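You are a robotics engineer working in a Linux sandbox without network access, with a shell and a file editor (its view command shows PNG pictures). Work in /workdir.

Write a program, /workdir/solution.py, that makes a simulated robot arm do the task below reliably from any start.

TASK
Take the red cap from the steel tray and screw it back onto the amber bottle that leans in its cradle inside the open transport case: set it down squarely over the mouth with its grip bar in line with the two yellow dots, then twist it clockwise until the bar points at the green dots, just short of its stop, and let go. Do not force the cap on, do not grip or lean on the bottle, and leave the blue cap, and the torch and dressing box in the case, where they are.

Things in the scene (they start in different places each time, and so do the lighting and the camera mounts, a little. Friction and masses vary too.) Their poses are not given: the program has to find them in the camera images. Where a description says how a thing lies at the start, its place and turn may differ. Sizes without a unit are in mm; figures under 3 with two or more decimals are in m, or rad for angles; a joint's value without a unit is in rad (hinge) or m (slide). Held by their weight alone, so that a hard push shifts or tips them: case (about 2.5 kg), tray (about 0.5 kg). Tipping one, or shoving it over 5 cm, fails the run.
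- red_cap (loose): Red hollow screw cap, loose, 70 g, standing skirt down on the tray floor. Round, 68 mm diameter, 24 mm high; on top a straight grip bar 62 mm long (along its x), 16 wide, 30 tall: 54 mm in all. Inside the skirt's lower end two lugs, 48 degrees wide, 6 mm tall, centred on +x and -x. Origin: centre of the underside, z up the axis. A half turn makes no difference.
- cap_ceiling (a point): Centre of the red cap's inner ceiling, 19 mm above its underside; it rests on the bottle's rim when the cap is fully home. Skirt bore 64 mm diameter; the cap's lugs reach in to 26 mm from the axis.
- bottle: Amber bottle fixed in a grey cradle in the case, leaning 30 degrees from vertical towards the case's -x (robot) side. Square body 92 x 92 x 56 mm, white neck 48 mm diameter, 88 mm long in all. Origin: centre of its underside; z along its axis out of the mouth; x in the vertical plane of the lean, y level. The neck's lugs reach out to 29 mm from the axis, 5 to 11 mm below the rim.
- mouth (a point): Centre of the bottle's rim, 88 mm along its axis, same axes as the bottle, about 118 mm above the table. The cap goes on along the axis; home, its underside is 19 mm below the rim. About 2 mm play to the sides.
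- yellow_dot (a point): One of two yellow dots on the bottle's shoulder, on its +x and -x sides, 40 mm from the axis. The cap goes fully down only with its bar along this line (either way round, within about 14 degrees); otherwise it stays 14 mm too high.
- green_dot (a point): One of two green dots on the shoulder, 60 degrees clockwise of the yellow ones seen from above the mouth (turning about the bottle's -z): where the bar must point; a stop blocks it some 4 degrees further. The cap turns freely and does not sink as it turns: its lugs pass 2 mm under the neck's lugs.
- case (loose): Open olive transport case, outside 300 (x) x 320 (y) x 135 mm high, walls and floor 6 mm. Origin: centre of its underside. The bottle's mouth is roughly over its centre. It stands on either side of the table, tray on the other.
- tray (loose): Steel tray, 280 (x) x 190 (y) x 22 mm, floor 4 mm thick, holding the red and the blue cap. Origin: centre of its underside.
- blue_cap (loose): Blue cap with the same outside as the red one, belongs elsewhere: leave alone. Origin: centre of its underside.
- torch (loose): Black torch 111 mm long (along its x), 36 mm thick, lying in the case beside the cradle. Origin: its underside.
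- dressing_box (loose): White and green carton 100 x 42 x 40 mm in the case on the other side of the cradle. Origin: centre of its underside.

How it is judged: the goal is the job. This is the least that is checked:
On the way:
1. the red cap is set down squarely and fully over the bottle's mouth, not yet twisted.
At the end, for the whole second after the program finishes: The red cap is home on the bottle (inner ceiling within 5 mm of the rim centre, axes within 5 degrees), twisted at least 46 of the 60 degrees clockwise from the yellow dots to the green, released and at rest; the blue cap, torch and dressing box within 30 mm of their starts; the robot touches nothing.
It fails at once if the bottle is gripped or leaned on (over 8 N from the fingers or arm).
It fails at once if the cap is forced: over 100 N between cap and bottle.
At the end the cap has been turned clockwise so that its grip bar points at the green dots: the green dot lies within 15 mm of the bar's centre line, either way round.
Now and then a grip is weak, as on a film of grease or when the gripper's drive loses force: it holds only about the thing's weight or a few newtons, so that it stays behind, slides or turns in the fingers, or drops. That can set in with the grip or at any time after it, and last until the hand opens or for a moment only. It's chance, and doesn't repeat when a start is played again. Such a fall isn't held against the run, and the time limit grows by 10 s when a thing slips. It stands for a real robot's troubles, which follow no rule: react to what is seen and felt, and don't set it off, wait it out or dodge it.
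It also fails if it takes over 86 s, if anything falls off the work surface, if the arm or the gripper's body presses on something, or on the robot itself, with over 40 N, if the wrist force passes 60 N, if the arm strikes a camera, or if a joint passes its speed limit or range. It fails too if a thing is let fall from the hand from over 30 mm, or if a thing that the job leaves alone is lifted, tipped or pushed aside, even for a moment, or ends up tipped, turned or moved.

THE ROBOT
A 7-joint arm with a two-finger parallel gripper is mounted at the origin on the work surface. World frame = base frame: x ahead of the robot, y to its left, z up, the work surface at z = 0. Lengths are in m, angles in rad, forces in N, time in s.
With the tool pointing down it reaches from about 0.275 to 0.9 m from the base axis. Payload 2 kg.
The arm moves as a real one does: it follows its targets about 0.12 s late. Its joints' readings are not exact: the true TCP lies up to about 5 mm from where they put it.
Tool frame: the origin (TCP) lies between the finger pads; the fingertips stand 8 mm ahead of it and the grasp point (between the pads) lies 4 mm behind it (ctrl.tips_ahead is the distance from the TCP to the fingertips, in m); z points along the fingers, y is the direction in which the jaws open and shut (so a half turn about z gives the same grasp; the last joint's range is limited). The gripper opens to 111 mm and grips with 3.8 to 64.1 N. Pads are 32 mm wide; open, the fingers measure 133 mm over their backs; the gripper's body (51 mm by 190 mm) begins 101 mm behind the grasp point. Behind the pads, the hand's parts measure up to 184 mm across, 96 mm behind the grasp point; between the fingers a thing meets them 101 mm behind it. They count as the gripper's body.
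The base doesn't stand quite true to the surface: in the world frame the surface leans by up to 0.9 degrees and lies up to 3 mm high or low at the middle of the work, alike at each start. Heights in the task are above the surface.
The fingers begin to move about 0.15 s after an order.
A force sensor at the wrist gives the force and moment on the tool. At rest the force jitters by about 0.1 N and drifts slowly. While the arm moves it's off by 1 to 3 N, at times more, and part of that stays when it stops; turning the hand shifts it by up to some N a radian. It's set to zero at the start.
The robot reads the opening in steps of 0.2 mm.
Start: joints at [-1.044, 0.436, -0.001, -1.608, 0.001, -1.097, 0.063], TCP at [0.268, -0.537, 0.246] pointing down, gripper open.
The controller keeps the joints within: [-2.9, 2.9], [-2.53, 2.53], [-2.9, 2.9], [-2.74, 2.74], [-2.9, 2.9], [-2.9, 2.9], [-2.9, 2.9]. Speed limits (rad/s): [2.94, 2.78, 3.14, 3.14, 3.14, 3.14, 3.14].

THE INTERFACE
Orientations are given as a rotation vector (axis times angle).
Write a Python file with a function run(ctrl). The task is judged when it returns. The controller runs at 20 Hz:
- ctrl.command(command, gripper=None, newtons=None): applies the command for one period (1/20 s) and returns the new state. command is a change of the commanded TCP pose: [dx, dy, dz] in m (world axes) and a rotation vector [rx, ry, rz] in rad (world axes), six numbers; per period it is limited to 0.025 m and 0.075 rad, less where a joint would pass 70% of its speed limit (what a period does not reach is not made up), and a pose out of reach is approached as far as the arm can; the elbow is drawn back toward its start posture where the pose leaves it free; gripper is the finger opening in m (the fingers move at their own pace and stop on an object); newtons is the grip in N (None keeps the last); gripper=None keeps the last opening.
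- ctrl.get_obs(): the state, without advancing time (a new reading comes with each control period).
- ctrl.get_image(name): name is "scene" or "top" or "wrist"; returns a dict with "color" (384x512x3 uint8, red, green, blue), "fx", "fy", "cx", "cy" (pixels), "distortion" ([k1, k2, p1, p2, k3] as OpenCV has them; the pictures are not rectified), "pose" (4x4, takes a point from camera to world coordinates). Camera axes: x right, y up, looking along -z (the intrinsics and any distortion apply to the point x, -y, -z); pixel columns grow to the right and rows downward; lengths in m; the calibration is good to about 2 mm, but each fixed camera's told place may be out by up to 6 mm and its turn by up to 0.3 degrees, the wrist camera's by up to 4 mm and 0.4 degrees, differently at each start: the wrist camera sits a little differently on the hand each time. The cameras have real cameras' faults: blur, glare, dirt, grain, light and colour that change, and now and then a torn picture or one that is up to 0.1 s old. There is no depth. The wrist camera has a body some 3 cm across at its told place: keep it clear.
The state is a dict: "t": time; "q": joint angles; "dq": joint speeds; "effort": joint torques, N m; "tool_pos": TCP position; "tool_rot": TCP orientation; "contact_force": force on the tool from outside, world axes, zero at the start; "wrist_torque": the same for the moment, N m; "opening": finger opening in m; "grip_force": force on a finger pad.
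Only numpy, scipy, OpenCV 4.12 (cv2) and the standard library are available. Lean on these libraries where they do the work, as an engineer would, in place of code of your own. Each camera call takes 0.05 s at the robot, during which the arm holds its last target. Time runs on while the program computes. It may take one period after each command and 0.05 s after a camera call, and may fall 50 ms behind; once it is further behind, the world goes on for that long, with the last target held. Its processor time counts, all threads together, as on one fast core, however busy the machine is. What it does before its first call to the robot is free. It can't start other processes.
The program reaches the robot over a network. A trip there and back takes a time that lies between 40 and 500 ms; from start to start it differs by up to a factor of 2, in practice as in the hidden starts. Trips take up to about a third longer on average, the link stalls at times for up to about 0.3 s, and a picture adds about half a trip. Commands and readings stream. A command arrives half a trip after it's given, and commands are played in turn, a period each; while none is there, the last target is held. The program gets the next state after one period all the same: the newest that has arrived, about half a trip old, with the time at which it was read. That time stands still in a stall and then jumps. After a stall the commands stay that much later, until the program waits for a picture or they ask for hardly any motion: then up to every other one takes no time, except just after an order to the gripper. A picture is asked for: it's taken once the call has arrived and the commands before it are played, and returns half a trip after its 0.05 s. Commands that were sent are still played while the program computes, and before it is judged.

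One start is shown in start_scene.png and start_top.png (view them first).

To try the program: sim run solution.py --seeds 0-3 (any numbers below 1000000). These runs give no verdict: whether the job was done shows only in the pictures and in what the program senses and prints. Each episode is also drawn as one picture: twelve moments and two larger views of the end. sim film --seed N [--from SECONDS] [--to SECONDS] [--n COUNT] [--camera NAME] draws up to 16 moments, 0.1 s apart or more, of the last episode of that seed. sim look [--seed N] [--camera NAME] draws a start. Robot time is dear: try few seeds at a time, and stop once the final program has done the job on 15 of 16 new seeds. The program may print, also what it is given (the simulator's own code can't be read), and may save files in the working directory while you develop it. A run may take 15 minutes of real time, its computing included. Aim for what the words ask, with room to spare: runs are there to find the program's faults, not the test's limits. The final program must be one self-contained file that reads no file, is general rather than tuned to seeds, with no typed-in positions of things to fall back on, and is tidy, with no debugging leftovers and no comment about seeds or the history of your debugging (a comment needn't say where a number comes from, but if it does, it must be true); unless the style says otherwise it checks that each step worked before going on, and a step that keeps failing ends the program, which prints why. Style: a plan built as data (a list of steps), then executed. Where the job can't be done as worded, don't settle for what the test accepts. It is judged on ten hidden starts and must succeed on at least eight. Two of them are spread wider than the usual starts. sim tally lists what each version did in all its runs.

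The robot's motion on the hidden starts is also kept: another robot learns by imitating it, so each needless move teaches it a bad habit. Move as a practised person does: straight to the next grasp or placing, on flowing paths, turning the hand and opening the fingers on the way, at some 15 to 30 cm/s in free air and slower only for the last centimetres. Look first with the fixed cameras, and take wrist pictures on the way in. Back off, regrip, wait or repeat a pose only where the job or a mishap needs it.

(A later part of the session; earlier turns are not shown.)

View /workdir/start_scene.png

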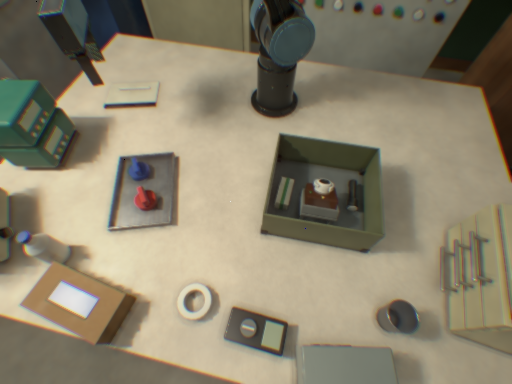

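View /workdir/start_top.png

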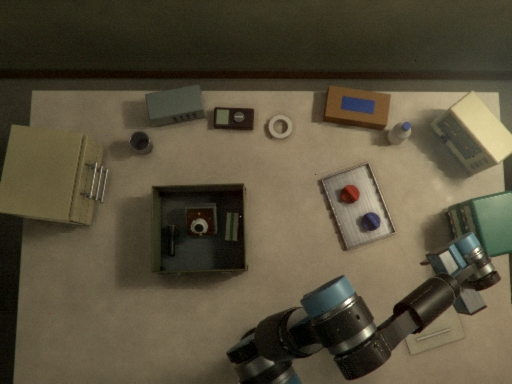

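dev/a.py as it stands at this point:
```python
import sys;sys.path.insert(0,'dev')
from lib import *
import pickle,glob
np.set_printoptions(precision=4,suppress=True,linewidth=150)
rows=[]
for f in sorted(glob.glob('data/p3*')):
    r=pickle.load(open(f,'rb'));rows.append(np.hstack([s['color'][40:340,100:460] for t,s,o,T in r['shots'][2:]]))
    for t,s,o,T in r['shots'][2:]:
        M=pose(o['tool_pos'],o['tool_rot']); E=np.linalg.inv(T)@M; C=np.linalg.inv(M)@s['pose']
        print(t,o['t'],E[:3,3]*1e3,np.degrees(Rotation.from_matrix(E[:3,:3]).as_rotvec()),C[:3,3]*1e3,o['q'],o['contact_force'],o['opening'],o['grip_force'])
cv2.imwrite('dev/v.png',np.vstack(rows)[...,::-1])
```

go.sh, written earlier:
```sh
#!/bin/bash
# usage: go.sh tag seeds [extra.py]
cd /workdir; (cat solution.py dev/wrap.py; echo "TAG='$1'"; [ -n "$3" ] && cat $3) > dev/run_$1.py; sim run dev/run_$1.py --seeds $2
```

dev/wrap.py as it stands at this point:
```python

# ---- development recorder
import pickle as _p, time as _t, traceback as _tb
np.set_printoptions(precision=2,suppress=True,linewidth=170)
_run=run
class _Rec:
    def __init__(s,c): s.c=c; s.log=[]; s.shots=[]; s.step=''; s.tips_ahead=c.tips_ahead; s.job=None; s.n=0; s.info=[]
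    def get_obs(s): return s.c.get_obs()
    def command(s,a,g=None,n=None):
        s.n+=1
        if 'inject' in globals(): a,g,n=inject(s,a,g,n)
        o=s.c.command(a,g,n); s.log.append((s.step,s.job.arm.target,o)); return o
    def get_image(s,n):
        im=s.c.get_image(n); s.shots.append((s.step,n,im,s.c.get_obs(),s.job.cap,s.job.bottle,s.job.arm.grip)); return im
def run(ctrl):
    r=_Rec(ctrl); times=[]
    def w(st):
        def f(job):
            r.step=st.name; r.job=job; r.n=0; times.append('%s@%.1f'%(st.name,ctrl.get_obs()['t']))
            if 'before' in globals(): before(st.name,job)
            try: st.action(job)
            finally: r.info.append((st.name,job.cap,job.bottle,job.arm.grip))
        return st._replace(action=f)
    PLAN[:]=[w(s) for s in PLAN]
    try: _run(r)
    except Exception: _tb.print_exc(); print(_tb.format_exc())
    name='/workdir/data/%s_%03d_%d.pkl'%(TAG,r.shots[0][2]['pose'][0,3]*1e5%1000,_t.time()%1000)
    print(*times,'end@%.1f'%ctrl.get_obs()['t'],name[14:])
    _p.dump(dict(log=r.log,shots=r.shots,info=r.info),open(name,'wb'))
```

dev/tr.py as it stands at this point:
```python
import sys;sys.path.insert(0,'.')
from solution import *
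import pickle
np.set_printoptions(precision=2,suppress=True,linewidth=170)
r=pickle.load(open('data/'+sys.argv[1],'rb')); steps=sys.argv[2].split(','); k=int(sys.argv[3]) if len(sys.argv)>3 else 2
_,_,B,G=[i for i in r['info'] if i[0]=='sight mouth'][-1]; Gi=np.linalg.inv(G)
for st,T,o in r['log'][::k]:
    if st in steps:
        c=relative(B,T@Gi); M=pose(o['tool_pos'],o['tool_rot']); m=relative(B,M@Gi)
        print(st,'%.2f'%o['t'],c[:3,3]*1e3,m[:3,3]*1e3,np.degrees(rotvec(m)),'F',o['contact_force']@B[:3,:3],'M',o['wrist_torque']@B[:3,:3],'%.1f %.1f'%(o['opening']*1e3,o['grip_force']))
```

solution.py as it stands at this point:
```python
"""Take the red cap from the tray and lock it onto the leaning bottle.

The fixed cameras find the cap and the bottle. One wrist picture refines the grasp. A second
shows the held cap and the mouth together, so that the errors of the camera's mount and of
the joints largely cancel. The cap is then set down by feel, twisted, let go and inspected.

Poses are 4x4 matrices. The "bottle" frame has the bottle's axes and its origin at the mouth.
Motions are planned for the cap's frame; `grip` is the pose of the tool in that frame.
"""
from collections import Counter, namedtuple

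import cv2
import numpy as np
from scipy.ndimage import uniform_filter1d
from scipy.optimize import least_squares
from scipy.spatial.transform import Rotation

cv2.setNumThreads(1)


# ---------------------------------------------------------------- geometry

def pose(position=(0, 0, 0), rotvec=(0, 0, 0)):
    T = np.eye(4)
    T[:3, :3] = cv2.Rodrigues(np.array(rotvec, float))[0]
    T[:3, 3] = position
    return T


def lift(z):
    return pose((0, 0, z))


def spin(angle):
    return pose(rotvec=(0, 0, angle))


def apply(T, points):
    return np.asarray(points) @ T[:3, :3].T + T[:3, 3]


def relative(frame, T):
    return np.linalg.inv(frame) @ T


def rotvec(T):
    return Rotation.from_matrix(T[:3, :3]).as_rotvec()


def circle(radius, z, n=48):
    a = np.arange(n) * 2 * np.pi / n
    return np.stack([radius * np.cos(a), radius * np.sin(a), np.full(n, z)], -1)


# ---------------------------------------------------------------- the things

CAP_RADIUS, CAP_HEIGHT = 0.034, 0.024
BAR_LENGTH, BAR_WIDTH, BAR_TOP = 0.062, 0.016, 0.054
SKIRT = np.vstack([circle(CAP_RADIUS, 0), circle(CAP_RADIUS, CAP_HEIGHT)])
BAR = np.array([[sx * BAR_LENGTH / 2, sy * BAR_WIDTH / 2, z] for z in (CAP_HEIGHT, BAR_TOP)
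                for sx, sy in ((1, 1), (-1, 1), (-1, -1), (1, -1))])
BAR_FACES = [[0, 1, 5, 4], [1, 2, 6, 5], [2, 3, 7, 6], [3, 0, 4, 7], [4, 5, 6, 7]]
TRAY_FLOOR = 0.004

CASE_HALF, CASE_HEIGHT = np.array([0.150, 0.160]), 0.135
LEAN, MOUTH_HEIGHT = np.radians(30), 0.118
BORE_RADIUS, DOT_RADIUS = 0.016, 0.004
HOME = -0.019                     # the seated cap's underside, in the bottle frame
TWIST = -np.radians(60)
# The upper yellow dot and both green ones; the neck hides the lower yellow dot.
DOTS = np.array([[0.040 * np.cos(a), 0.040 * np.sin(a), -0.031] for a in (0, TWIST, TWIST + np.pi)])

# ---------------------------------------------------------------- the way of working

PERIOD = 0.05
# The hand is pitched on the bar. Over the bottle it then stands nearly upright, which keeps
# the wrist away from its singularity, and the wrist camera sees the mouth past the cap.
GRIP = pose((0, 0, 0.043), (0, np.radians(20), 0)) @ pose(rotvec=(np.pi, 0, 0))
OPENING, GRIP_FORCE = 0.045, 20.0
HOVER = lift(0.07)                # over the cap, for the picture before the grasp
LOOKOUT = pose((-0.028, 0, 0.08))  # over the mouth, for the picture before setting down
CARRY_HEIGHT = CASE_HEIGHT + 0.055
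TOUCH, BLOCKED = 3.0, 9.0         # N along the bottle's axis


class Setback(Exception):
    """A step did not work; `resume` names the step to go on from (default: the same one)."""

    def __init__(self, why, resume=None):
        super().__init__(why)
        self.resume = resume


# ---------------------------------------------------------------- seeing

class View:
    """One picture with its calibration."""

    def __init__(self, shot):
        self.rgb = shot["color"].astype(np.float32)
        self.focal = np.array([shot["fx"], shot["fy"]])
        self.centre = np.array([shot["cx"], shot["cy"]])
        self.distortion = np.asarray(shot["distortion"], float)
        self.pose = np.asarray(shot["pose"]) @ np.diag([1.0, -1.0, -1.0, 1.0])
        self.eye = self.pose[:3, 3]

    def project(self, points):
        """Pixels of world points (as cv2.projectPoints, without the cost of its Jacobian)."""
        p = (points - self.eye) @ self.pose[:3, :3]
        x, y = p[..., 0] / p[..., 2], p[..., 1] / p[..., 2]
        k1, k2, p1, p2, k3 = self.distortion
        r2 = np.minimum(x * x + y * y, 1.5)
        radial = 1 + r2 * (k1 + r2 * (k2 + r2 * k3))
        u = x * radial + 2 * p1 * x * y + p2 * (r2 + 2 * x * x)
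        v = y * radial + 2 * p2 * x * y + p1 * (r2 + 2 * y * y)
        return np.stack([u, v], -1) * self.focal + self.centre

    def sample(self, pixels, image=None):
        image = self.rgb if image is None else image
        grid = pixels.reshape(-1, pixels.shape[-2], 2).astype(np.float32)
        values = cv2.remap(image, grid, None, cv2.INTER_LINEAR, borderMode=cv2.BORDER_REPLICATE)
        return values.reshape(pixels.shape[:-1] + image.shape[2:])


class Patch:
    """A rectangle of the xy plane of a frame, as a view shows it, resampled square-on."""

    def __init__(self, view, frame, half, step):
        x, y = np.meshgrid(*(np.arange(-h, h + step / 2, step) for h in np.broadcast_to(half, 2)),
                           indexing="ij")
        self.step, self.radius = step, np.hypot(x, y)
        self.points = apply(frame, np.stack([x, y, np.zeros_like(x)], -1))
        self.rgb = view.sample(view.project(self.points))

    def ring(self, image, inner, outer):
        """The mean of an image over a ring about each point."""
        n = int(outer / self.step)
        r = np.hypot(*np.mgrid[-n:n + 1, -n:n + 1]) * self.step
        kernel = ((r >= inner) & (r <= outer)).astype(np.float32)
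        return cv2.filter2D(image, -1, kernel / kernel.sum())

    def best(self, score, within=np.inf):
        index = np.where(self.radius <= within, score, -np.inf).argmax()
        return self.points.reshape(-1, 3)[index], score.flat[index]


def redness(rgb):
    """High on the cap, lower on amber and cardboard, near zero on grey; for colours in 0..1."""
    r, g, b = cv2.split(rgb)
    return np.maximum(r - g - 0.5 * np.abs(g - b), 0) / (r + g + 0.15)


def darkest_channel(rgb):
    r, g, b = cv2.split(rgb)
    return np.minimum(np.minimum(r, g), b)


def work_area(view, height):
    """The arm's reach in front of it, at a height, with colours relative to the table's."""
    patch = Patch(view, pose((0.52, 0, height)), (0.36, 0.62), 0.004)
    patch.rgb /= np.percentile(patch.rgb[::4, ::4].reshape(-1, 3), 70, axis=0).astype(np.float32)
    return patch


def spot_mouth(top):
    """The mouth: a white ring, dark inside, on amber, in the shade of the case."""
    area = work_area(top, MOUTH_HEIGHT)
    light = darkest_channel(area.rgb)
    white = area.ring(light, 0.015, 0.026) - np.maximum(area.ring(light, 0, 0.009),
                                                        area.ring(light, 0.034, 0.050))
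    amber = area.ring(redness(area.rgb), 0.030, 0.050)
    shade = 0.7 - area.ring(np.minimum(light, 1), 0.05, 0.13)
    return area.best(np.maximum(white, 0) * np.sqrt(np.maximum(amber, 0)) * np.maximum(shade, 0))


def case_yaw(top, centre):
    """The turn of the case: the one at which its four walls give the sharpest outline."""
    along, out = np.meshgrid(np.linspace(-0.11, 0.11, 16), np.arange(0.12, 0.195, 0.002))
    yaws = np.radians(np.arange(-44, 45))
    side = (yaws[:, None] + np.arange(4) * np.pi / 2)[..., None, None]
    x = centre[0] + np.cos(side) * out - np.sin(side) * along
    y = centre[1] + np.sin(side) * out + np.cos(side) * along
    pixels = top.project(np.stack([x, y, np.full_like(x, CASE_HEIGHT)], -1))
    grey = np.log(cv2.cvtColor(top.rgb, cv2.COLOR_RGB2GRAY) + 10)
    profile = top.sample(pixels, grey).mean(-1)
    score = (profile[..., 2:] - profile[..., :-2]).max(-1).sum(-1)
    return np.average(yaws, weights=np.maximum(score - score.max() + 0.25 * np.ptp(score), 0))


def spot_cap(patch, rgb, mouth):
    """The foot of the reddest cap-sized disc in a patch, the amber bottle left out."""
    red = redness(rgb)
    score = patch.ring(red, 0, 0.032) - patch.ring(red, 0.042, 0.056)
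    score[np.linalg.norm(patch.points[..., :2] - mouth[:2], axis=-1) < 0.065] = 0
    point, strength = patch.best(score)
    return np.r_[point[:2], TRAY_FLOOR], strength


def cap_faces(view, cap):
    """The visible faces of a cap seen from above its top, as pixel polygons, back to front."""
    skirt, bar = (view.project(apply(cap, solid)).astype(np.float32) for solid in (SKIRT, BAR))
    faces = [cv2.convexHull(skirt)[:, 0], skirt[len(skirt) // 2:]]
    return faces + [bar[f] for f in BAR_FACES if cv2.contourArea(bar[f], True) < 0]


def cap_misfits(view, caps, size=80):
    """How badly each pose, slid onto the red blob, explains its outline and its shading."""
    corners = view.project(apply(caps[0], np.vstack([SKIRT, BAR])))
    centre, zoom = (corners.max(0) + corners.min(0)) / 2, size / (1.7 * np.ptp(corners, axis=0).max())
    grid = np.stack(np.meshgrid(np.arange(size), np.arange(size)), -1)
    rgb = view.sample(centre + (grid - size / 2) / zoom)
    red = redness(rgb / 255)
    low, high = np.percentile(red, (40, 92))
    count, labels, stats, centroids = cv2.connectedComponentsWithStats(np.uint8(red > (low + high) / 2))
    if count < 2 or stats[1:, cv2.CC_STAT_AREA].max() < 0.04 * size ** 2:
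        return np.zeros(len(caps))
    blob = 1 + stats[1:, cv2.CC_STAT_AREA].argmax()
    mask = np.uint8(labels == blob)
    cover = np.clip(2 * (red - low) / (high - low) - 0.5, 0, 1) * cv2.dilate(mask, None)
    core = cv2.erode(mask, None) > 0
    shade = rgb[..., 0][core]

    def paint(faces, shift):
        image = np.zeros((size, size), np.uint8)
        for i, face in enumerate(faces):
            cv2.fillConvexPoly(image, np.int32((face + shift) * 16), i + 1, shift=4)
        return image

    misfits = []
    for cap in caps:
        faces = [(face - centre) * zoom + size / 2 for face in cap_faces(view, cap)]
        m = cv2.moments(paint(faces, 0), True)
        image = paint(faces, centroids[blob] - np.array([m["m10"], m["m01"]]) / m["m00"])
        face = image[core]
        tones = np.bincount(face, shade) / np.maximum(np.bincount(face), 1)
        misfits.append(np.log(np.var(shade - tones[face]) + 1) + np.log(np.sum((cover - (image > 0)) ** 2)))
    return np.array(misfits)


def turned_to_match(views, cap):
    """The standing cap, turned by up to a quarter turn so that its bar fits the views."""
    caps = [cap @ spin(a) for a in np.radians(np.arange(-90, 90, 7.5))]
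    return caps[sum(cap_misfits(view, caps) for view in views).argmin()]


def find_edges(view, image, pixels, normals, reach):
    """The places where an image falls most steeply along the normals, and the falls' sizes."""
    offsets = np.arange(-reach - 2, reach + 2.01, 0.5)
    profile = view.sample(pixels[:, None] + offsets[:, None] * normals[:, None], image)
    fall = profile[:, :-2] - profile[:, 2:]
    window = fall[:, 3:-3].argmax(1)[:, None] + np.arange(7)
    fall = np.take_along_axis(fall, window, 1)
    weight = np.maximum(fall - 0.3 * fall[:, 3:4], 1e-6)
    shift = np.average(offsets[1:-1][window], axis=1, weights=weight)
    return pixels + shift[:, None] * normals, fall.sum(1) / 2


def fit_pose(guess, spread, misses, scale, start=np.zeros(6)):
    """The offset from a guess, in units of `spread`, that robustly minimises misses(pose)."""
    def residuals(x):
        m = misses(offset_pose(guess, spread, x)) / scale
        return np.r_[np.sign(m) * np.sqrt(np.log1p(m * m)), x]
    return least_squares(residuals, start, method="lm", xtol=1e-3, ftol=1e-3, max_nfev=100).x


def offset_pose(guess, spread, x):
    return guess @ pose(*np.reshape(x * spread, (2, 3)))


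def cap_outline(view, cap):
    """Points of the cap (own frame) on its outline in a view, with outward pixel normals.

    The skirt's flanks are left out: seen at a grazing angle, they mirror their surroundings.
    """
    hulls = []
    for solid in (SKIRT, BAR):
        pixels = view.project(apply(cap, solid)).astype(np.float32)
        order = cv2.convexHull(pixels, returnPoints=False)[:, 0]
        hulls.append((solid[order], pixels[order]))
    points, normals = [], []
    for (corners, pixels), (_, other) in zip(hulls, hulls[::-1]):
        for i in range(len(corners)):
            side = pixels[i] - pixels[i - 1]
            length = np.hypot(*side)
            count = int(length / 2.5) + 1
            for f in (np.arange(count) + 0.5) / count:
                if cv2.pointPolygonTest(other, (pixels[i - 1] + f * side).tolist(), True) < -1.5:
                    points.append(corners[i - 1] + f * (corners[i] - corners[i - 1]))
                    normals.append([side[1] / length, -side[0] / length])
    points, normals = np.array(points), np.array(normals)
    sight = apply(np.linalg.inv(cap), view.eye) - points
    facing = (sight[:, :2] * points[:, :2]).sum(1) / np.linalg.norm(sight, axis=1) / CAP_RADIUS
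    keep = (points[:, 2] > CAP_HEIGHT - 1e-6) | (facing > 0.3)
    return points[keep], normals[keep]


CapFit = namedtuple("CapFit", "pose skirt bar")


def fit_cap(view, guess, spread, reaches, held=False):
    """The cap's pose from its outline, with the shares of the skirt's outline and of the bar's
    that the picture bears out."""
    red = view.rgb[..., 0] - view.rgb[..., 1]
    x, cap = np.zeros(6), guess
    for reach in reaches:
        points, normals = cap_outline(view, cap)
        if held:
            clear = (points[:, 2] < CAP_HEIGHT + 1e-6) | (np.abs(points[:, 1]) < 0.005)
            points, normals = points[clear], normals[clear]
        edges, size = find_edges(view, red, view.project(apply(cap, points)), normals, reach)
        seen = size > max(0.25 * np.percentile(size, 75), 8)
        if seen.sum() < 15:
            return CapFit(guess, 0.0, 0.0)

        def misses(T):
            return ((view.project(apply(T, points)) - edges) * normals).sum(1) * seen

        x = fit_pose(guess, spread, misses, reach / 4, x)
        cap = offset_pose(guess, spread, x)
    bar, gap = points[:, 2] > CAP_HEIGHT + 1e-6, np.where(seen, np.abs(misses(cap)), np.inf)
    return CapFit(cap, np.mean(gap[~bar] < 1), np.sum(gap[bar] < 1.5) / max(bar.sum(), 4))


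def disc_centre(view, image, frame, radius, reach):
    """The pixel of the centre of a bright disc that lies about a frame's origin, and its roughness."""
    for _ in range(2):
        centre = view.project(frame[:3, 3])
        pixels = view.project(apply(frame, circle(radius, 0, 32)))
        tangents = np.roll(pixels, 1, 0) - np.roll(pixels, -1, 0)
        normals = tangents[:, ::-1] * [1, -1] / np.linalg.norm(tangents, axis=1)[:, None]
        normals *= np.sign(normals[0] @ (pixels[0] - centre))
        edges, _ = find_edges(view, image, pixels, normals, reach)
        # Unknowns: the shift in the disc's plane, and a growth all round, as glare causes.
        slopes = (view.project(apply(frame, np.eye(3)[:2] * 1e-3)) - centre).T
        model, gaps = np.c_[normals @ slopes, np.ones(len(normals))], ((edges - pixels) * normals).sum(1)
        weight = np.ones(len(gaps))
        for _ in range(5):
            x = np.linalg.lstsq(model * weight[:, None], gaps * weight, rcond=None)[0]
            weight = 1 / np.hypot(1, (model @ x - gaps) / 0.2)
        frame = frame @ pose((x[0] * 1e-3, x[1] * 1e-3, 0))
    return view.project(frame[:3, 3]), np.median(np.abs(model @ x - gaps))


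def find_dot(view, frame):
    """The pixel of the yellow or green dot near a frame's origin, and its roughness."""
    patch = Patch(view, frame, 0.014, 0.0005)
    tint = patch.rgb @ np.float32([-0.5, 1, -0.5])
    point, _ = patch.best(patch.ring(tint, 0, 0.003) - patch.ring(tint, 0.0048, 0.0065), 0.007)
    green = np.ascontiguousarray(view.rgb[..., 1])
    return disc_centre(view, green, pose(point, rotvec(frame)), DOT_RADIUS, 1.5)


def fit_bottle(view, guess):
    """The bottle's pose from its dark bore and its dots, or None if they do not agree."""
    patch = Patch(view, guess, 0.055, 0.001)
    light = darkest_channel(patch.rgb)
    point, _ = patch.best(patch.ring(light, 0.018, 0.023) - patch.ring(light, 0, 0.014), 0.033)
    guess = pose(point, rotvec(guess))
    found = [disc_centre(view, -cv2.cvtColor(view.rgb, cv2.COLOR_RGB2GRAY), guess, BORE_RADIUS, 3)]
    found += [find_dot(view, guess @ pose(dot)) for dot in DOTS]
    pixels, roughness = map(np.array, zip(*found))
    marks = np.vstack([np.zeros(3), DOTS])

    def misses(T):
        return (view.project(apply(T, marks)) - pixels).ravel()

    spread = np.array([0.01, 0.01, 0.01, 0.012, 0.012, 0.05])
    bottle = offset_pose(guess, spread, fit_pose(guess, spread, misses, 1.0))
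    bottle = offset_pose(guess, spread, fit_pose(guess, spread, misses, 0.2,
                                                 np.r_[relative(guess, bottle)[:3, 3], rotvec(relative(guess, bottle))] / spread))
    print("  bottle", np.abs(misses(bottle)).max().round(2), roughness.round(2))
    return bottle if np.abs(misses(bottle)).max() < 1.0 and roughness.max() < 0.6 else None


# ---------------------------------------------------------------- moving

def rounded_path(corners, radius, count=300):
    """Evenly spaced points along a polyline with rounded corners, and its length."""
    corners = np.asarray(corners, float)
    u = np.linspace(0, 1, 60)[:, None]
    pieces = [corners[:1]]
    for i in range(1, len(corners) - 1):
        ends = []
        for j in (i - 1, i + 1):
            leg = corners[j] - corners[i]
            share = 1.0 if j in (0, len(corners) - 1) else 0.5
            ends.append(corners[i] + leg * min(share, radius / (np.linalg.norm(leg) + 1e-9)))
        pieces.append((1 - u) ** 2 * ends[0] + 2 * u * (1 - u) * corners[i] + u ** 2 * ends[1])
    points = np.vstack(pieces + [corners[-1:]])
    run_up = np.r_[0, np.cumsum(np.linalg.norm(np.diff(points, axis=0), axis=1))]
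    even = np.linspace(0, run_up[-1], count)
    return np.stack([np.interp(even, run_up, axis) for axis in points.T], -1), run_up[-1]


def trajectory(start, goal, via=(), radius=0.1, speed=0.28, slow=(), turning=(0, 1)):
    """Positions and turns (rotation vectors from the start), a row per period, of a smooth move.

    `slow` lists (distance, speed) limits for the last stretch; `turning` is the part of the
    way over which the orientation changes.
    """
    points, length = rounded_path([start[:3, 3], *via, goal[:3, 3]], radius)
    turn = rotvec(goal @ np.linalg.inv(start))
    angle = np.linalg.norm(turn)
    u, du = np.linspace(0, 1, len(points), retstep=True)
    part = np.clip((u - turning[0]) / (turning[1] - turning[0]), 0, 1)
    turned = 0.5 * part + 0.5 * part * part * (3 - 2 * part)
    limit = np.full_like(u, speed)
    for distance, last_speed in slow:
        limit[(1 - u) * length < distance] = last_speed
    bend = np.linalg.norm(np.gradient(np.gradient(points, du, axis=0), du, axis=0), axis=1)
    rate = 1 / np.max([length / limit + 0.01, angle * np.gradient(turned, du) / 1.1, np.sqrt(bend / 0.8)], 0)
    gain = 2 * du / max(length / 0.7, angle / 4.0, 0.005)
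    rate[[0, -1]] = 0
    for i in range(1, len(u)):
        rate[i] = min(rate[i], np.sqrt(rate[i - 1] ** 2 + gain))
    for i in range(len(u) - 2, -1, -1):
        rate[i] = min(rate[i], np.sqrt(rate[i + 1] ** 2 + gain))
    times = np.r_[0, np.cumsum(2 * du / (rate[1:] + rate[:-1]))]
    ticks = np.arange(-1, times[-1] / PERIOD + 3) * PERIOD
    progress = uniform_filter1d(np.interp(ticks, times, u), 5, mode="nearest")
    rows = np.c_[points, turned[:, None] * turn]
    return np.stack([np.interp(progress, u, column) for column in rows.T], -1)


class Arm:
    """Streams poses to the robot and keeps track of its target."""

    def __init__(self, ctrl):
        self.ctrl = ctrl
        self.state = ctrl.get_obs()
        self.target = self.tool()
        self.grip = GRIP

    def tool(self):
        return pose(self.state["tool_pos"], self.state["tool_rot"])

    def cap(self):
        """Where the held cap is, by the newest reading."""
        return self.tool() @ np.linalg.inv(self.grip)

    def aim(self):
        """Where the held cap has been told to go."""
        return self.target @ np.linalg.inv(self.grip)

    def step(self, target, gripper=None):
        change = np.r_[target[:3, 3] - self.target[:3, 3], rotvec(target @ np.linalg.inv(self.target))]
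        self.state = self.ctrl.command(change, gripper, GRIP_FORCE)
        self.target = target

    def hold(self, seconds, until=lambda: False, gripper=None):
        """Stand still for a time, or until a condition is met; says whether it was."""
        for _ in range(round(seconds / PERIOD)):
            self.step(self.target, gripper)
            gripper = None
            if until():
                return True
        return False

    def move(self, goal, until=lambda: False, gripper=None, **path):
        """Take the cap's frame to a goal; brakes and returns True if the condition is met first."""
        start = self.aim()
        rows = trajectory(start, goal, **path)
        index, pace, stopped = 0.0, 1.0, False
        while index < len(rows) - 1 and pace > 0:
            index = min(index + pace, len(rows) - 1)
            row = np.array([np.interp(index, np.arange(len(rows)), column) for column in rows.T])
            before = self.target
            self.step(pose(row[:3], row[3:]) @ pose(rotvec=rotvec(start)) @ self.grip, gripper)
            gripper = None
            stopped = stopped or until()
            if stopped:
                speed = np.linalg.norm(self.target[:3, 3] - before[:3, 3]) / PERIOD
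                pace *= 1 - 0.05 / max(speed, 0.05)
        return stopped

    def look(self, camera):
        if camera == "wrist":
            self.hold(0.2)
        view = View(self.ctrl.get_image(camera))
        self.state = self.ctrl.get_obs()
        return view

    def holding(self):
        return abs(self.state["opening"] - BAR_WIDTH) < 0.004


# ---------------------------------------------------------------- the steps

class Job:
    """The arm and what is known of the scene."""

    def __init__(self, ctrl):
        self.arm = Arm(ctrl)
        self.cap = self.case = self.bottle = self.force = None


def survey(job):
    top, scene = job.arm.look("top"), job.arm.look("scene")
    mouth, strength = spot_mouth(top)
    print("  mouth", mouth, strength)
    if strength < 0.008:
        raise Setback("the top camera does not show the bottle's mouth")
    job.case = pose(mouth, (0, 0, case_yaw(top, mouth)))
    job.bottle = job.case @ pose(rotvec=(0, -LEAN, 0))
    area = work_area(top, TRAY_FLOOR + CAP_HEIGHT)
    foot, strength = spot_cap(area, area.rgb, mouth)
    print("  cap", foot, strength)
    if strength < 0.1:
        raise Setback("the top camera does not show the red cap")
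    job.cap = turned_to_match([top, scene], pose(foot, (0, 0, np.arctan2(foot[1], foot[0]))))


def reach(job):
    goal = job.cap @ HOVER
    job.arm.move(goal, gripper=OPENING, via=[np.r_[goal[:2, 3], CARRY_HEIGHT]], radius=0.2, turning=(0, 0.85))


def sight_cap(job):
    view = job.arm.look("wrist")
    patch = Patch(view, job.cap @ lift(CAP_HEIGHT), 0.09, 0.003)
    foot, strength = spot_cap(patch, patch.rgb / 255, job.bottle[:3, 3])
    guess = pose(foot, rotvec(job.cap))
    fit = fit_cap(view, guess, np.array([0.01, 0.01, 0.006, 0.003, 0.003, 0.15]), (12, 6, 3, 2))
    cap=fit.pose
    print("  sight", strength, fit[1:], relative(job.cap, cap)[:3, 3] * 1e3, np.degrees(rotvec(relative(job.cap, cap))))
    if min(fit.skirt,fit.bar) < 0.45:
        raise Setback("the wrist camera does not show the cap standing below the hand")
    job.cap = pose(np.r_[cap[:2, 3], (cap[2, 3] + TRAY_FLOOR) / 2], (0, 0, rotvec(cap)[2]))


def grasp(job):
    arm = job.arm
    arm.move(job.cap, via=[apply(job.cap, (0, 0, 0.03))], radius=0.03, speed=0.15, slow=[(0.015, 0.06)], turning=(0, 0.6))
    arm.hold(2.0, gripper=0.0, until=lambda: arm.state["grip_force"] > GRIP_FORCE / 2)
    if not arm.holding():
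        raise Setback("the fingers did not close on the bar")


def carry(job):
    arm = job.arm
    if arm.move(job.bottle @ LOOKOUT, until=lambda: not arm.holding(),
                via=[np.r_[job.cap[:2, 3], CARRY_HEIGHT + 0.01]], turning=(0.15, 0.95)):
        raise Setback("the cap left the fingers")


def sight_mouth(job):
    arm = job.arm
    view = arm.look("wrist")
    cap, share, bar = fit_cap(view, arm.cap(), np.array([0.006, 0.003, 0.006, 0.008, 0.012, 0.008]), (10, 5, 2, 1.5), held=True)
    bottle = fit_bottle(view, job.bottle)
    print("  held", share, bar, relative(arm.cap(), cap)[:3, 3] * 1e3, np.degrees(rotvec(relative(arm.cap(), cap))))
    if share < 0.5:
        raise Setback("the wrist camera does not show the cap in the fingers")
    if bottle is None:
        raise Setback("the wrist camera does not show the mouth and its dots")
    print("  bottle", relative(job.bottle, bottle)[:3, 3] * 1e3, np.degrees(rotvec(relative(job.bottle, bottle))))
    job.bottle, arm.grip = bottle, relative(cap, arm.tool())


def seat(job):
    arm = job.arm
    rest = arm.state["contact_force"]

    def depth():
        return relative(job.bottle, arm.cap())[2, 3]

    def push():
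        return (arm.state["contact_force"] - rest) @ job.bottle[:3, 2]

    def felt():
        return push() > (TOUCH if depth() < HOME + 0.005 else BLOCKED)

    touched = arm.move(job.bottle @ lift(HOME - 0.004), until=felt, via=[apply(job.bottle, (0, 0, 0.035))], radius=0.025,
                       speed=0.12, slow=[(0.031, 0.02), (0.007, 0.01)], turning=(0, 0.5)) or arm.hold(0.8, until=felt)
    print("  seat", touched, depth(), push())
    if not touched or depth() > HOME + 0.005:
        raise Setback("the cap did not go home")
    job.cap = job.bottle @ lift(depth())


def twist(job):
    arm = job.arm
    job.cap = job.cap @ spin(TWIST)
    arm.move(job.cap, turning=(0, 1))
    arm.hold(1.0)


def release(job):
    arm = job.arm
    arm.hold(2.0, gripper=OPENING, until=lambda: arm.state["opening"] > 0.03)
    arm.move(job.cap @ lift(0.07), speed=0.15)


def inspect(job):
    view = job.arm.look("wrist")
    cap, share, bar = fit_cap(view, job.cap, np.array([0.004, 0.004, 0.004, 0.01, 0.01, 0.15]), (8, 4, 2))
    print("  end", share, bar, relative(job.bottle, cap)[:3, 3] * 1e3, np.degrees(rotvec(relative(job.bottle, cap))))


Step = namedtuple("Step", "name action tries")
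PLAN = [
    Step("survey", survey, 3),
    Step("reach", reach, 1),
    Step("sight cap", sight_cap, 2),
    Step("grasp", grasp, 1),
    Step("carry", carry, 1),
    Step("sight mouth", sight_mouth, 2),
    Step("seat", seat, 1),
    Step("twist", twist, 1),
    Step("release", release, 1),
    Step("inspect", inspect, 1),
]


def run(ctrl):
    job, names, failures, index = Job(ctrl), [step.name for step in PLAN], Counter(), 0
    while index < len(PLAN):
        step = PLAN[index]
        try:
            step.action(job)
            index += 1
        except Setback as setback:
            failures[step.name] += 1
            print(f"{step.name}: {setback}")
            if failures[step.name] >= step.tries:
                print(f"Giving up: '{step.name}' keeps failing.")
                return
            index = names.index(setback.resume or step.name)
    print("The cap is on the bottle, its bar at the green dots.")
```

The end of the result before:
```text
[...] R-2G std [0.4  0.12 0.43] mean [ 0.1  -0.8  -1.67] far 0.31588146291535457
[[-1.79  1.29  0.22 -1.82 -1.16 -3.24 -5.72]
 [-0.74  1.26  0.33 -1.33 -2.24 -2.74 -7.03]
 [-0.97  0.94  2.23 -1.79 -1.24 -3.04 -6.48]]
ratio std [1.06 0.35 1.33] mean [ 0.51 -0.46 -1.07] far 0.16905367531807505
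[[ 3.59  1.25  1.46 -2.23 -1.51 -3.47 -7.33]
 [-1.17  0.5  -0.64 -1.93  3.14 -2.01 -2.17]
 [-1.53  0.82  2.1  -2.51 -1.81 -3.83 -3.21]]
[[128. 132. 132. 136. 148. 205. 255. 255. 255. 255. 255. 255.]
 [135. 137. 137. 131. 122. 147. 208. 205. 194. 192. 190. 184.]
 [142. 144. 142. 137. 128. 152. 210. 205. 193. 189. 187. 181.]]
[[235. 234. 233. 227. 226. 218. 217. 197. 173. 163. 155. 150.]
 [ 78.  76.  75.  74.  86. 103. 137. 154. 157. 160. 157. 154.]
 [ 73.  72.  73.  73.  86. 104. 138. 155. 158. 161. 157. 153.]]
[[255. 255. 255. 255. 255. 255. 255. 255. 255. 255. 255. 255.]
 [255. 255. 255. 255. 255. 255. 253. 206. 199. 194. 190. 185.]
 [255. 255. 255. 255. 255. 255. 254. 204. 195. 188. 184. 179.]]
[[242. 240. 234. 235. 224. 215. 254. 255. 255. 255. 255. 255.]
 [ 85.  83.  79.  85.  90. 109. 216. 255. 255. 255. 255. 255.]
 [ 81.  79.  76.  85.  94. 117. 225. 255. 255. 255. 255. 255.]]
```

```bash
cd /workdir; python3 - <<'E'
s=open('solution.py').read()
def rep(a,b,c=1):
    global s
    assert s.count(a)>=1,a
    s=s.replace(a,b)
a=s.index('# ---------------------------------------------------------------- the things');b=s.index('# ---------------------------------------------------------------- seeing')
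s=s[:a]+'''# ---------------------------------------------------------------- the things

CAP_RADIUS, CAP_HEIGHT, BAR_WIDTH = 0.034, 0.024, 0.016
# The cap as the cameras see it: its rounded edges put the outline just inside its nominal size.
SKIRT = np.vstack([circle(0.0334, 0), circle(0.0334, CAP_HEIGHT)])
BAR = np.array([[sx * 0.0302, sy * 0.0072, z] for z in (CAP_HEIGHT, 0.0532)
                for sx, sy in ((1, 1), (-1, 1), (-1, -1), (1, -1))])
BAR_FACES = [[0, 1, 5, 4], [1, 2, 6, 5], [2, 3, 7, 6], [3, 0, 4, 7], [4, 5, 6, 7]]
TRAY_FLOOR = 0.004

CASE_HALF, CASE_HEIGHT = np.array([0.150, 0.160]), 0.135
LEAN, MOUTH_HEIGHT = np.radians(30), 0.118
BORE_RADIUS, DOT_RADIUS = 0.016, 0.004
HOME = -0.019  # the seated cap's underside, in the bottle frame
TWIST = -np.radians(60)
# The upper yellow dot and both green ones (the neck hides the lower yellow dot). The factor
# makes the range seen by the wrist camera agree with the depth at which the cap is felt to seat.
DOTS = 1.018 * np.array([[0.040 * np.cos(a), 0.040 * np.sin(a), -0.031]
                         for a in (0, TWIST, TWIST + np.pi)])

# ---------------------------------------------------------------- the way of working

PERIOD = 0.05
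SWAY = 13  # periods in one swing of the arm; moves are averaged over as many, so that it does not ring
# The hand is pitched on the bar. Over the bottle it then stands nearly upright, which keeps
# the wrist away from its singularity, and the wrist camera sees the mouth past the cap.
GRIP = pose((0, 0, 0.043), (0, np.radians(20), 0)) @ pose(rotvec=(np.pi, 0, 0))
OPENING = 0.045
GRIP_FORCE = 12.0  # light, so that the bar slides in the fingers before the cap can be forced
HOVER = lift(0.07)  # over the cap, for the picture before the grasp
LOOKOUT = pose((-0.028, 0, 0.08))  # over the mouth, for the picture before setting down
CARRY_HEIGHT = CASE_HEIGHT + 0.06
SEAT_TOLERANCE = 0.006
TOUCH, BLOCKED = 3.0, 8.0  # N along the bottle's axis: at the seat, and on the way there


class Setback(Exception):
    """A step did not work. `remedy` is a key of REMEDIES; without one the step is tried again."""

    def __init__(self, why, remedy=None):
        super().__init__(why)
        self.remedy = remedy


'''+s[b:]
rep("view.rgb[..., 0] - view.rgb[..., 1]","view.rgb[..., 0] - 1.5 * view.rgb[..., 1]")
a=s.index('    spread = np.array([0.01, 0.01, 0.01, 0.012');b=s.index('# ---------------------------------------------------------------- moving')
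s=s[:a]+'''    spread = np.array([0.01, 0.01, 0.01, 0.012, 0.012, 0.05])
    x = least_squares(lambda x: np.r_[misses(offset_pose(guess, spread, x)) / 0.15, x], np.zeros(6)).x
    bottle = offset_pose(guess, spread, x)
    print("  dots", np.abs(misses(bottle)).max().round(2), roughness.round(2))#D
    return bottle if np.abs(misses(bottle)).max() < 0.8 and roughness.max() < 0.6 else None


'''+s[b:]
rep('''def fit_pose(guess, spread, misses, scale, start=np.zeros(6)):
    """The offset from a guess, in units of `spread`, that robustly minimises misses(pose)."""
    def residuals(x):
        m = misses(offset_pose(guess, spread, x)) / scale
        return np.r_[np.sign(m) * np.sqrt(np.log1p(m * m)), x]
    return least_squares(residuals, start, method="lm", xtol=1e-3, ftol=1e-3, max_nfev=100).x


def offset_pose(guess, spread, x):
''','''def offset_pose(guess, spread, x):
    """A guess, shifted and turned by x, in units of its six standard deviations `spread`."""
''')
rep('''        def misses(T):
            return ((view.project(apply(T, points)) - edges) * normals).sum(1) * seen

        x = fit_pose(guess, spread, misses, reach / 4, x)
''','''        def misses(T):
            return ((view.project(apply(T, points)) - edges) * normals).sum(1) * seen

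        def residuals(x):
            """Cauchy's loss for the edges, a quadratic one for straying from the guess."""
            m = misses(offset_pose(guess, spread, x)) * 4 / reach
            return np.r_[np.sign(m) * np.sqrt(np.log1p(m * m)), x]

        x = least_squares(residuals, x, method="lm", xtol=1e-3, ftol=3e-3, max_nfev=70).x
''')
rep('''    ticks = np.arange(-1, times[-1] / PERIOD + 3) * PERIOD
    progress = uniform_filter1d(np.interp(ticks, times, u), 5, mode="nearest")''','''    ticks = np.arange(1 - SWAY // 2, times[-1] / PERIOD + SWAY // 2 + 1) * PERIOD
    progress = uniform_filter1d(np.interp(ticks, times, u), SWAY, mode="nearest")''')
rep("max(length / 0.7, angle / 4.0, 0.005)","max(length / 2.0, angle / 8.0, 0.002)")
a=s.index('class Arm:')
s=s[:a]+'''class Arm:
    """Streams poses to the robot and keeps track of its target."""

    def __init__(self, ctrl):
        self.ctrl = ctrl
        camera = View(ctrl.get_image("wrist")).pose
        self.state = ctrl.get_obs()
        self.target = self.tool()
        self.tool_in_camera = relative(camera, self.tool())
        self.grip = GRIP

    def tool(self):
        return pose(self.state["tool_pos"], self.state["tool_rot"])

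    def cap(self):
        """Where the held cap is, by the newest reading."""
        return self.tool() @ np.linalg.inv(self.grip)

    def aim(self):
        """Where the held cap has been told to go."""
        return self.target @ np.linalg.inv(self.grip)

    def holding(self):
        return abs(self.state["opening"] - BAR_WIDTH) < 0.004

    def firm(self):
        return self.state["grip_force"] > GRIP_FORCE / 2

    def step(self, target, gripper=None):
        change = np.r_[target[:3, 3] - self.target[:3, 3], rotvec(target @ np.linalg.inv(self.target))]
        self.state = self.ctrl.command(change, gripper, GRIP_FORCE)
        self.target = target

    def hold(self, seconds, until=lambda: False, gripper=None):
        """Stand still for a time, or until a condition is met; says whether it was."""
        for _ in range(round(seconds / PERIOD)):
            self.step(self.target, gripper)
            gripper = None
            if until():
                return True
        return False

    def settle(self, until=lambda: False):
        """Wait for the readings, which come late, to show the arm at rest."""
        start, recent = self.state["t"], deque(maxlen=4)

        def at_rest():
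            recent.append(self.state["tool_pos"])
            return self.state["t"] > start + 0.35 and np.ptp(recent, axis=0).max() < 0.0004 and len(recent) == 4

        self.hold(1.5, lambda: until() or at_rest())
        return until()

    def move(self, goal, until=lambda: False, gripper=None, **path):
        """Take the cap's frame to a goal; brakes and returns True if the condition is met first."""
        start = self.aim()
        rows = trajectory(start, goal, **path)
        facing = pose(rotvec=rotvec(start)) @ self.grip
        index, pace, stopped = -1.0, 1.0, False
        while index < len(rows) - 1 and pace > 0.05:
            index = min(index + pace, len(rows) - 1)
            row = np.array([np.interp(index, np.arange(len(rows)), column) for column in rows.T])
            before = self.target
            self.step(pose(row[:3], row[3:]) @ facing, gripper)
            gripper = None
            stopped = stopped or until()
            if stopped:
                speed = np.linalg.norm(self.target[:3, 3] - before[:3, 3]) / PERIOD
                pace *= min(0.7, 1 - 0.06 / max(speed, 0.06))
        return stopped

    def look(self, camera):
        if camera == "wrist":
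            self.hold(0.15)
        view = View(self.ctrl.get_image(camera))
        self.state = self.ctrl.get_obs()
        return view


# ---------------------------------------------------------------- the steps

class Job:
    """The arm, and the poses of the things as far as they are known."""

    def __init__(self, ctrl):
        self.arm = Arm(ctrl)
        self.cap = self.case = self.bottle = None
        self.tray_spot = None  # where the cap stood at first

    def wall_gap(self, T):
        """How far a place is outside the case, seen from above; negative inside."""
        return np.max(np.abs(relative(self.case, T)[:2, 3]) - CASE_HALF)

    def travel(self, goal, **options):
        """Go to a pose in one arc that clears the walls of the case."""
        start = self.arm.aim()
        far = np.linalg.norm(goal[:2, 3] - start[:2, 3]) > 0.04
        low = [T for T in (start, goal) if far and T[2, 3] < CARRY_HEIGHT - 0.04]
        radius = min([0.18] + [max(2 * self.wall_gap(T) - 0.08, 0.04) for T in low])
        via = [np.r_[T[:2, 3], CARRY_HEIGHT] for T in low]
        turning = (0.15 if low and low[0] is start else 0, 0.9)
        return self.arm.move(goal, via=via, radius=radius, turning=turning, **options)

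    def push(self, rest):
        """The force on the hand in the bottle's axes, beyond an earlier reading."""
        return (self.arm.state["contact_force"] - rest) @ self.bottle[:3, :3]


def facing_out(foot, yaw=None):
    """A standing cap's pose; of the two alike, the one that puts the wrist camera outboard."""
    outward = np.arctan2(foot[1], foot[0])
    turn = 0 if yaw is None else (yaw - outward + np.pi / 2) % np.pi - np.pi / 2
    return pose(foot, (0, 0, outward + turn))


def survey(job):
    top, scene = job.arm.look("top"), job.arm.look("scene")
    mouth, strength = spot_mouth(top)
    print("  mouth", mouth, strength)#D
    if strength < 0.008:
        raise Setback("the top camera does not show the bottle's mouth")
    job.case = pose(mouth, (0, 0, case_yaw(top, mouth)))
    job.bottle = job.case @ pose(rotvec=(0, -LEAN, 0))
    foot, strength = spot_cap(work_area(top, TRAY_FLOOR + CAP_HEIGHT), mouth)
    print("  cap", foot, strength)#D
    if strength < 0.1:
        raise Setback("the top camera does not show the red cap")
    job.cap = turned_to_match([top, scene], facing_out(foot))


def reach(job):
    job.arm.grip = GRIP
    job.travel(job.cap @ HOVER, gripper=OPENING)


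def sight_cap(job):
    """Refine the standing cap's pose. The bar counts as found only if its end is seen to stick out."""
    view = job.arm.look("wrist")
    foot, _ = spot_cap(Patch(view, job.cap @ lift(CAP_HEIGHT), 0.1, 0.003), job.bottle[:3, 3])
    spread = np.array([0.01, 0.01, 0.006, 0.003, 0.003, 0.15])
    fits = []
    for turn in np.radians([0, 36, -36, 72, -72]):
        fits.append(fit_cap(view, pose(foot, rotvec(job.cap)) @ spin(turn), spread, (12, 6, 3, 2)))
        if fits[-1].skirt > 0.6 and fits[-1].bar > 0.6:
            break
    fit = max(fits, key=lambda f: f.skirt + f.bar)
    print("  sight", len(fits), np.array(fit[1:]), relative(job.cap, fit.pose)[:3, 3] * 1e3, np.degrees(rotvec(relative(job.cap, fit.pose))))#D
    if fit.skirt < 0.5:
        raise Setback("the wrist camera does not show the cap standing below the hand")
    foot = np.r_[fit.pose[:2, 3], TRAY_FLOOR + np.clip((fit.pose[2, 3] - TRAY_FLOOR) / 2, -0.004, 0.004)]
    if fit.bar < 0.5:
        job.cap = facing_out(foot, rotvec(fit.pose)[2])
        raise Setback("the bar's direction is unclear", "reach again")
    job.cap = pose(foot, (0, 0, rotvec(fit.pose)[2]))
    if job.tray_spot is None:
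        job.tray_spot = job.cap


def grasp(job):
    arm = job.arm
    rest = arm.state["contact_force"]

    def bumped():
        return np.linalg.norm(arm.state["contact_force"] - rest) > 12

    if arm.move(job.cap, until=bumped, via=[apply(job.cap, (0, 0, 0.035))], radius=0.03, speed=0.15,
                slow=[(0.012, 0.06)], turning=(0, 0.6)):
        raise Setback("the fingers met something on the way down", "lost")
    if not arm.hold(2.0, gripper=0.0, until=lambda: arm.firm() and arm.holding()):
        raise Setback("the fingers have no firm hold of the bar", "lost")


def carry(job):
    arm = job.arm

    def failing():
        at_start = np.linalg.norm(arm.cap()[:2, 3] - job.tray_spot[:2, 3]) < 0.03
        return not arm.holding() or (at_start and not arm.firm())

    if job.travel(job.bottle @ LOOKOUT, until=failing):
        arm.settle()
        if arm.holding():
            raise Setback("the grip is weak", "regrip")
        raise Setback("the cap has left the fingers", "lost")


def fit_held_cap(view, expected):
    """The pose of the cap in the fingers, between which it may have slid or swung."""
    steady = np.array([0.006, 0.003, 0.006, 0.008, 0.012, 0.008])
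    loose = np.array([0.008, 0.003, 0.008, 0.008, 0.150, 0.008])
    pivot, fits = lift(0.048), []
    for swing, slide in ((0, 0), (0, -0.012), (15, -0.005), (30, -0.005), (-15, -0.005)):
        guess = expected @ pivot @ pose((0, 0, slide), (0, np.radians(swing), 0)) @ np.linalg.inv(pivot)
        fits.append(fit_cap(view, guess, loose, (10, 5, 2, 1.5), held=True))
        if fits[-1].skirt > 0.6:
            break
    fit = max(fits, key=lambda f: f.skirt)
    print("  loose", len(fits), np.array(fit[1:]), relative(expected, fit.pose)[:3, 3] * 1e3, np.degrees(rotvec(relative(expected, fit.pose))))#D
    if abs(rotvec(relative(expected, fit.pose))[1]) < np.radians(3.5):
        fit = fit_cap(view, pose(fit.pose[:3, 3], rotvec(expected)), steady, (3, 1.5), held=True)
    return fit


def sight_mouth(job):
    """Measure the held cap and the bottle in one picture."""
    arm = job.arm
    view = arm.look("wrist")
    if not arm.holding():
        raise Setback("the cap has left the fingers", "lost")
    tool = view.pose @ arm.tool_in_camera
    expected = tool @ np.linalg.inv(GRIP)
    fit = fit_held_cap(view, expected)
    print("  held", np.array(fit[1:]), relative(expected, fit.pose)[:3, 3] * 1e3, np.degrees(rotvec(relative(expected, fit.pose))), 'drift', relative(tool, arm.tool())[:3,3]*1e3)#D
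    if fit.skirt < 0.5:
        raise Setback("the wrist camera does not show the cap in the fingers")
    arm.grip = relative(fit.pose, tool)
    shift = relative(expected, fit.pose)
    if abs(rotvec(shift)[1]) > np.radians(10) or shift[2, 3] < -0.012:
        raise Setback("the cap has shifted in the fingers", "regrip")
    bottle = fit_bottle(view, job.bottle)
    if bottle is None:
        raise Setback("the wrist camera does not show the mouth and its dots", "look again")
    print("  bottle", relative(job.bottle, bottle)[:3, 3] * 1e3, np.degrees(rotvec(relative(job.bottle, bottle))))#D
    job.bottle = bottle
    job.cap = bottle @ lift(HOME)


def seat(job):
    """Go down the bottle's axis until the cap is felt to rest on the rim."""
    arm = job.arm
    rest = arm.state["contact_force"]

    def depth():
        return relative(job.bottle, arm.cap())[2, 3]

    def felt():
        limit = TOUCH if depth() < HOME + SEAT_TOLERANCE / 2 else BLOCKED
        return job.push(rest)[2] > limit or not arm.holding()

    via = [apply(job.bottle, (0, 0, 0.035))] if depth() > 0.05 else []
    arm.move(job.cap @ lift(-SEAT_TOLERANCE), until=felt, via=via, radius=0.025, speed=0.12,
             slow=[(0.036, 0.025), (0.011, 0.008)], turning=(0, 0.5))
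    print("  touch", relative(job.bottle, arm.cap())[:3, 3]*1e3, job.push(rest))#D
    arm.settle()
    print("  seat", relative(job.bottle, arm.cap())[:3, 3]*1e3, job.push(rest))#D
    if not arm.holding():
        raise Setback("the cap has left the fingers", "lost")
    if depth() > HOME + SEAT_TOLERANCE:
        raise Setback("the cap stopped short of its seat", "set down again")
    if job.push(rest)[2] < TOUCH or not arm.firm():
        raise Setback("the cap was not felt to seat", "look at the seat")
    # Give way to the side force, and keep only a light pressure for the twist.
    side = np.clip(job.push(rest)[:2] / 4000, -0.002, 0.002)
    aim = relative(job.bottle, arm.aim())
    job.cap = job.bottle @ pose(np.r_[aim[:2, 3] + side, depth() - 0.0005], rotvec(aim))


def twist(job):
    arm = job.arm
    turned = rotvec(relative(job.bottle, job.cap))[2]
    arm.move(job.cap, speed=0.03)
    job.cap = job.cap @ spin(TWIST - turned)
    arm.move(job.cap)


def release(job):
    arm = job.arm
    arm.hold(0.1)
    if not arm.hold(2.0, gripper=OPENING, until=lambda: arm.state["opening"] > BAR_WIDTH + 0.01):
        raise Setback("the fingers do not open")
    arm.move(job.cap @ HOVER, speed=0.18)


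def inspect(job):
    view = job.arm.look("wrist")
    fit = fit_cap(view, job.cap, np.array([0.004, 0.004, 0.004, 0.01, 0.01, 0.15]), (8, 4, 2))
    print("  end", np.array(fit[1:]), relative(job.bottle, fit.pose)[:3, 3] * 1e3, np.degrees(rotvec(relative(job.bottle, fit.pose))))#D


def find_cap(job):
    job.arm.hold(1.0, gripper=OPENING)
    for c in ("top", "scene", "wrist"): job.arm.look(c)
    raise SystemError


PICK = [reach, sight_cap, grasp]
FIT = [carry, sight_mouth, seat]
LOCK = [twist, release, inspect]
PLAN = [survey] + PICK + FIT + LOCK
REMEDIES = {
    "lost": [find_cap] + PICK + FIT + LOCK,
}
TRIES = 4


def run(ctrl):
    job, steps, failures = Job(ctrl), deque(PLAN), Counter()
    while steps:
        step = steps[0]
        try:
            step(job)
            steps.popleft()
        except Setback as setback:
            print(f"{step.__name__}: {setback}")
            failures[step] += 1
            if failures[step] >= TRIES:
                print(f"Giving up: {step.__name__} keeps failing.")
                return
            if setback.remedy:
                steps = deque(REMEDIES[setback.remedy])
    print("The cap is on the bottle, its bar at the green dots.")
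'''
rep("from collections import Counter, namedtuple","from collections import Counter, deque, namedtuple")
rep('''def spot_cap(patch, rgb, mouth):''','''def spot_cap(patch, mouth):''')
rep("    red = redness(rgb)\n    score","    red = redness(patch.rgb)\n    score")
rep("self.rgb = view.sample(view.project(self.points))","self.rgb = view.sample(view.project(self.points)) / 255")
open('solution.py','w').write(s)
w=open('dev/wrap.py').read()
w=w.replace("s.shots.append((s.step,n,im,s.c.get_obs(),s.job.cap,s.job.bottle,s.job.arm.grip))","s.job and s.shots.append((s.step,n,im,s.c.get_obs(),s.job.cap,s.job.bottle,s.job.arm.grip))")
w=w.replace("st.name","st.__name__").replace("st.action(job)","st(job)").replace("        return st._replace(action=f)\n    PLAN[:]=[w(s) for s in PLAN]","        f.__name__=st.__name__\n        return f\n    W={}\n    for L in [PLAN,*REMEDIES.values()]: L[:]=[W.setdefault(s,w(s)) for s in L]").replace("_tb.print_exc(); ","")
open('dev/wrap.py','w').write(w)
E
sed -i "s/'sight mouth'/'sight_mouth'/" dev/tr.py; dev/go.sh c 0-3
```

```text
seed 0: ran (23.0 s, 0.42 s of it while the program computed)
  peaks (forces smoothed over 0.04 s; joint_speed as a share of its limit): {'wrist_N': 25.49, 'joint_speed': 0.48}
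  printed:
      mouth [0.5  0.22 0.12] 0.03898027
      cap [ 0.61 -0.23  0.  ] 0.54397935
      sight 1 [1. 1.] [-9.35 -4.7   1.7 ] [-0.05  0.04 -3.77]
      loose 5 [0.59 1.  ] [-1.1  -2.01 -1.87] [-0.07  0.51 -0.02]
      held [0.59 1.  ] [-0.98 -2.   -1.78] [-0.07  0.23 -0.01] drift [-0.28 -0.17  0.71]
      dots 0.29 [0.1  0.25 0.09 0.16]
      bottle [-5.08 -1.91  0.27] [ 0.23 -0.19 -0.87]
      touch [  0.54  -0.49 -21.26] [ 0.28 -1.13  9.1 ]
      seat [  0.67  -0.49 -23.01] [ 2.08 -1.04 24.92]
      end [0.53 0.38] [ -2.83   2.52 -21.5 ] [  0.31  -0.15 -53.41]
    The cap is on the bottle, its bar at the green dots.
    survey@0.5 reach@2.1 sight_cap@5.2 grasp@6.1 carry@8.1 sight_mouth@11.1 seat@12.1 twist@16.2 release@18.7 inspect@20.7 end@21.5 c_904_604.pkl
seed 1: ran (22.57 s, 0.32 s of it while the program computed)
  peaks (forces smoothed over 0.04 s; joint_speed as a share of its limit): {'wrist_N': 24.91, 'joint_speed': 0.4}
  printed:
      mouth [ 0.54 -0.17  0.12] 0.055893805
      cap [0.44 0.3  0.  ] 0.43971092
      sight 1 [0.8 1. ] [12.64 -5.71 -2.14] [ 0.05 -0.02 -5.79]
      loose 1 [0.71 1.  ] [-1.48  2.31 -4.27] [-0.21 -1.72 -0.  ]
      held [0.69 1.  ] [-2.12  2.26 -4.67] [-0.31 -0.3  -0.02] drift [ 0.34 -0.31  0.23]
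      dots 0.16 [0.06 0.11 0.11 0.1 ]
      bottle [ -0.82 -18.23   1.19] [-0.58  0.12  0.28]
      touch [  0.29  -0.57 -20.86] [ 1.67  2.19 13.79]
      seat [  0.12  -0.69 -22.1 ] [ 3.61  3.93 24.78]
      end [0.62 0.71] [ -2.33   0.25 -21.41] [  0.62   0.28 -53.18]
    The cap is on the bottle, its bar at the green dots.
    survey@0.4 reach@1.6 sight_cap@5.7 grasp@6.4 carry@8.4 sight_mouth@11.3 seat@12.1 twist@16.1 release@18.6 inspect@20.4 end@21.1 c_129_603.pkl
seed 2: ran (19.49 s, 0.22 s of it while the program computed)
  peaks (forces smoothed over 0.04 s; joint_speed as a share of its limit): {'wrist_N': 23.38, 'joint_speed': 0.34}
  printed:
      mouth [0.47 0.09 0.12] 0.1258043
      cap [ 0.58 -0.25  0.  ] 0.56247973
      sight 1 [0.89 0.81] [ -1.44 -10.54  -0.17] [-0.01  0.03  3.34]
      loose 1 [0.74 1.  ] [-0.72 -1.16 -0.99] [-0.2  -0.54 -0.  ]
      held [0.74 1.  ] [-0.87 -1.16 -1.03] [-0.1  -0.05 -0.02] drift [ 0.08 -0.07  0.65]
      dots 0.08 [0.06 0.11 0.09 0.17]
      bottle [-10.29  -3.89   1.33] [-0.04 -0.61 -0.62]
      touch [  0.75  -0.31 -18.93] [ 3.15  0.35 16.05]
      seat [  1.11  -0.29 -21.57] [ 3.58  0.18 22.99]
      end [0.75 1.  ] [ -3.56   2.75 -20.09] [  0.21   0.46 -55.61]
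    The cap is on the bottle, its bar at the green dots.
    survey@0.3 reach@1.2 sight_cap@3.8 grasp@4.4 carry@6.3 sight_mouth@8.9 seat@9.5 twist@13.1 release@15.6 inspect@17.4 end@18.1 c_265_600.pkl
seed 3: ran (21.91 s, 0.31 s of it while the program computed)
  peaks (forces smoothed over 0.04 s; joint_speed as a share of its limit): {'wrist_N': 25.02, 'joint_speed': 0.21}
  printed:
      mouth [ 0.5  -0.25  0.12] 0.10595499
      cap [0.64 0.16 0.  ] 0.40241417
      sight 1 [0.98 1.  ] [ 7.08 -4.71  0.17] [-0.05  0.04 -2.6 ]
      loose 1 [0.72 1.  ] [-0.21 -0.66 -1.19] [-0.29  1.52  0.02]
      held [0.7 1. ] [ 0.09 -0.6  -1.18] [-0.33  0.36  0.01] drift [-0.86 -0.16  0.79]
      dots 0.04 [0.07 0.12 0.13 0.13]
      bottle [-4.08 -1.14  2.88] [-0.41 -0.58 -0.55]
      touch [  0.59  -0.48 -18.89] [1.58 0.1  5.07]
      seat [  0.37  -0.62 -21.01] [ 4.56  4.05 24.27]
      end [0.89 1.  ] [ -4.88   0.05 -19.42] [  0.7   -0.   -55.44]
    The cap is on the bottle, its bar at the green dots.
    survey@0.3 reach@1.6 sight_cap@5.4 grasp@6.1 carry@8.1 sight_mouth@11.0 seat@11.8 twist@15.5 release@18.0 inspect@19.8 end@20.4 c_567_602.pkl
seed 0 drawn, picture: /workdir/pics/film_28_0.png
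seed 1 drawn, picture: /workdir/pics/film_28_1.png
seed 2 drawn, picture: /workdir/pics/film_28_2.png
seed 3 drawn, picture: /workdir/pics/film_28_3.png
4 run
```

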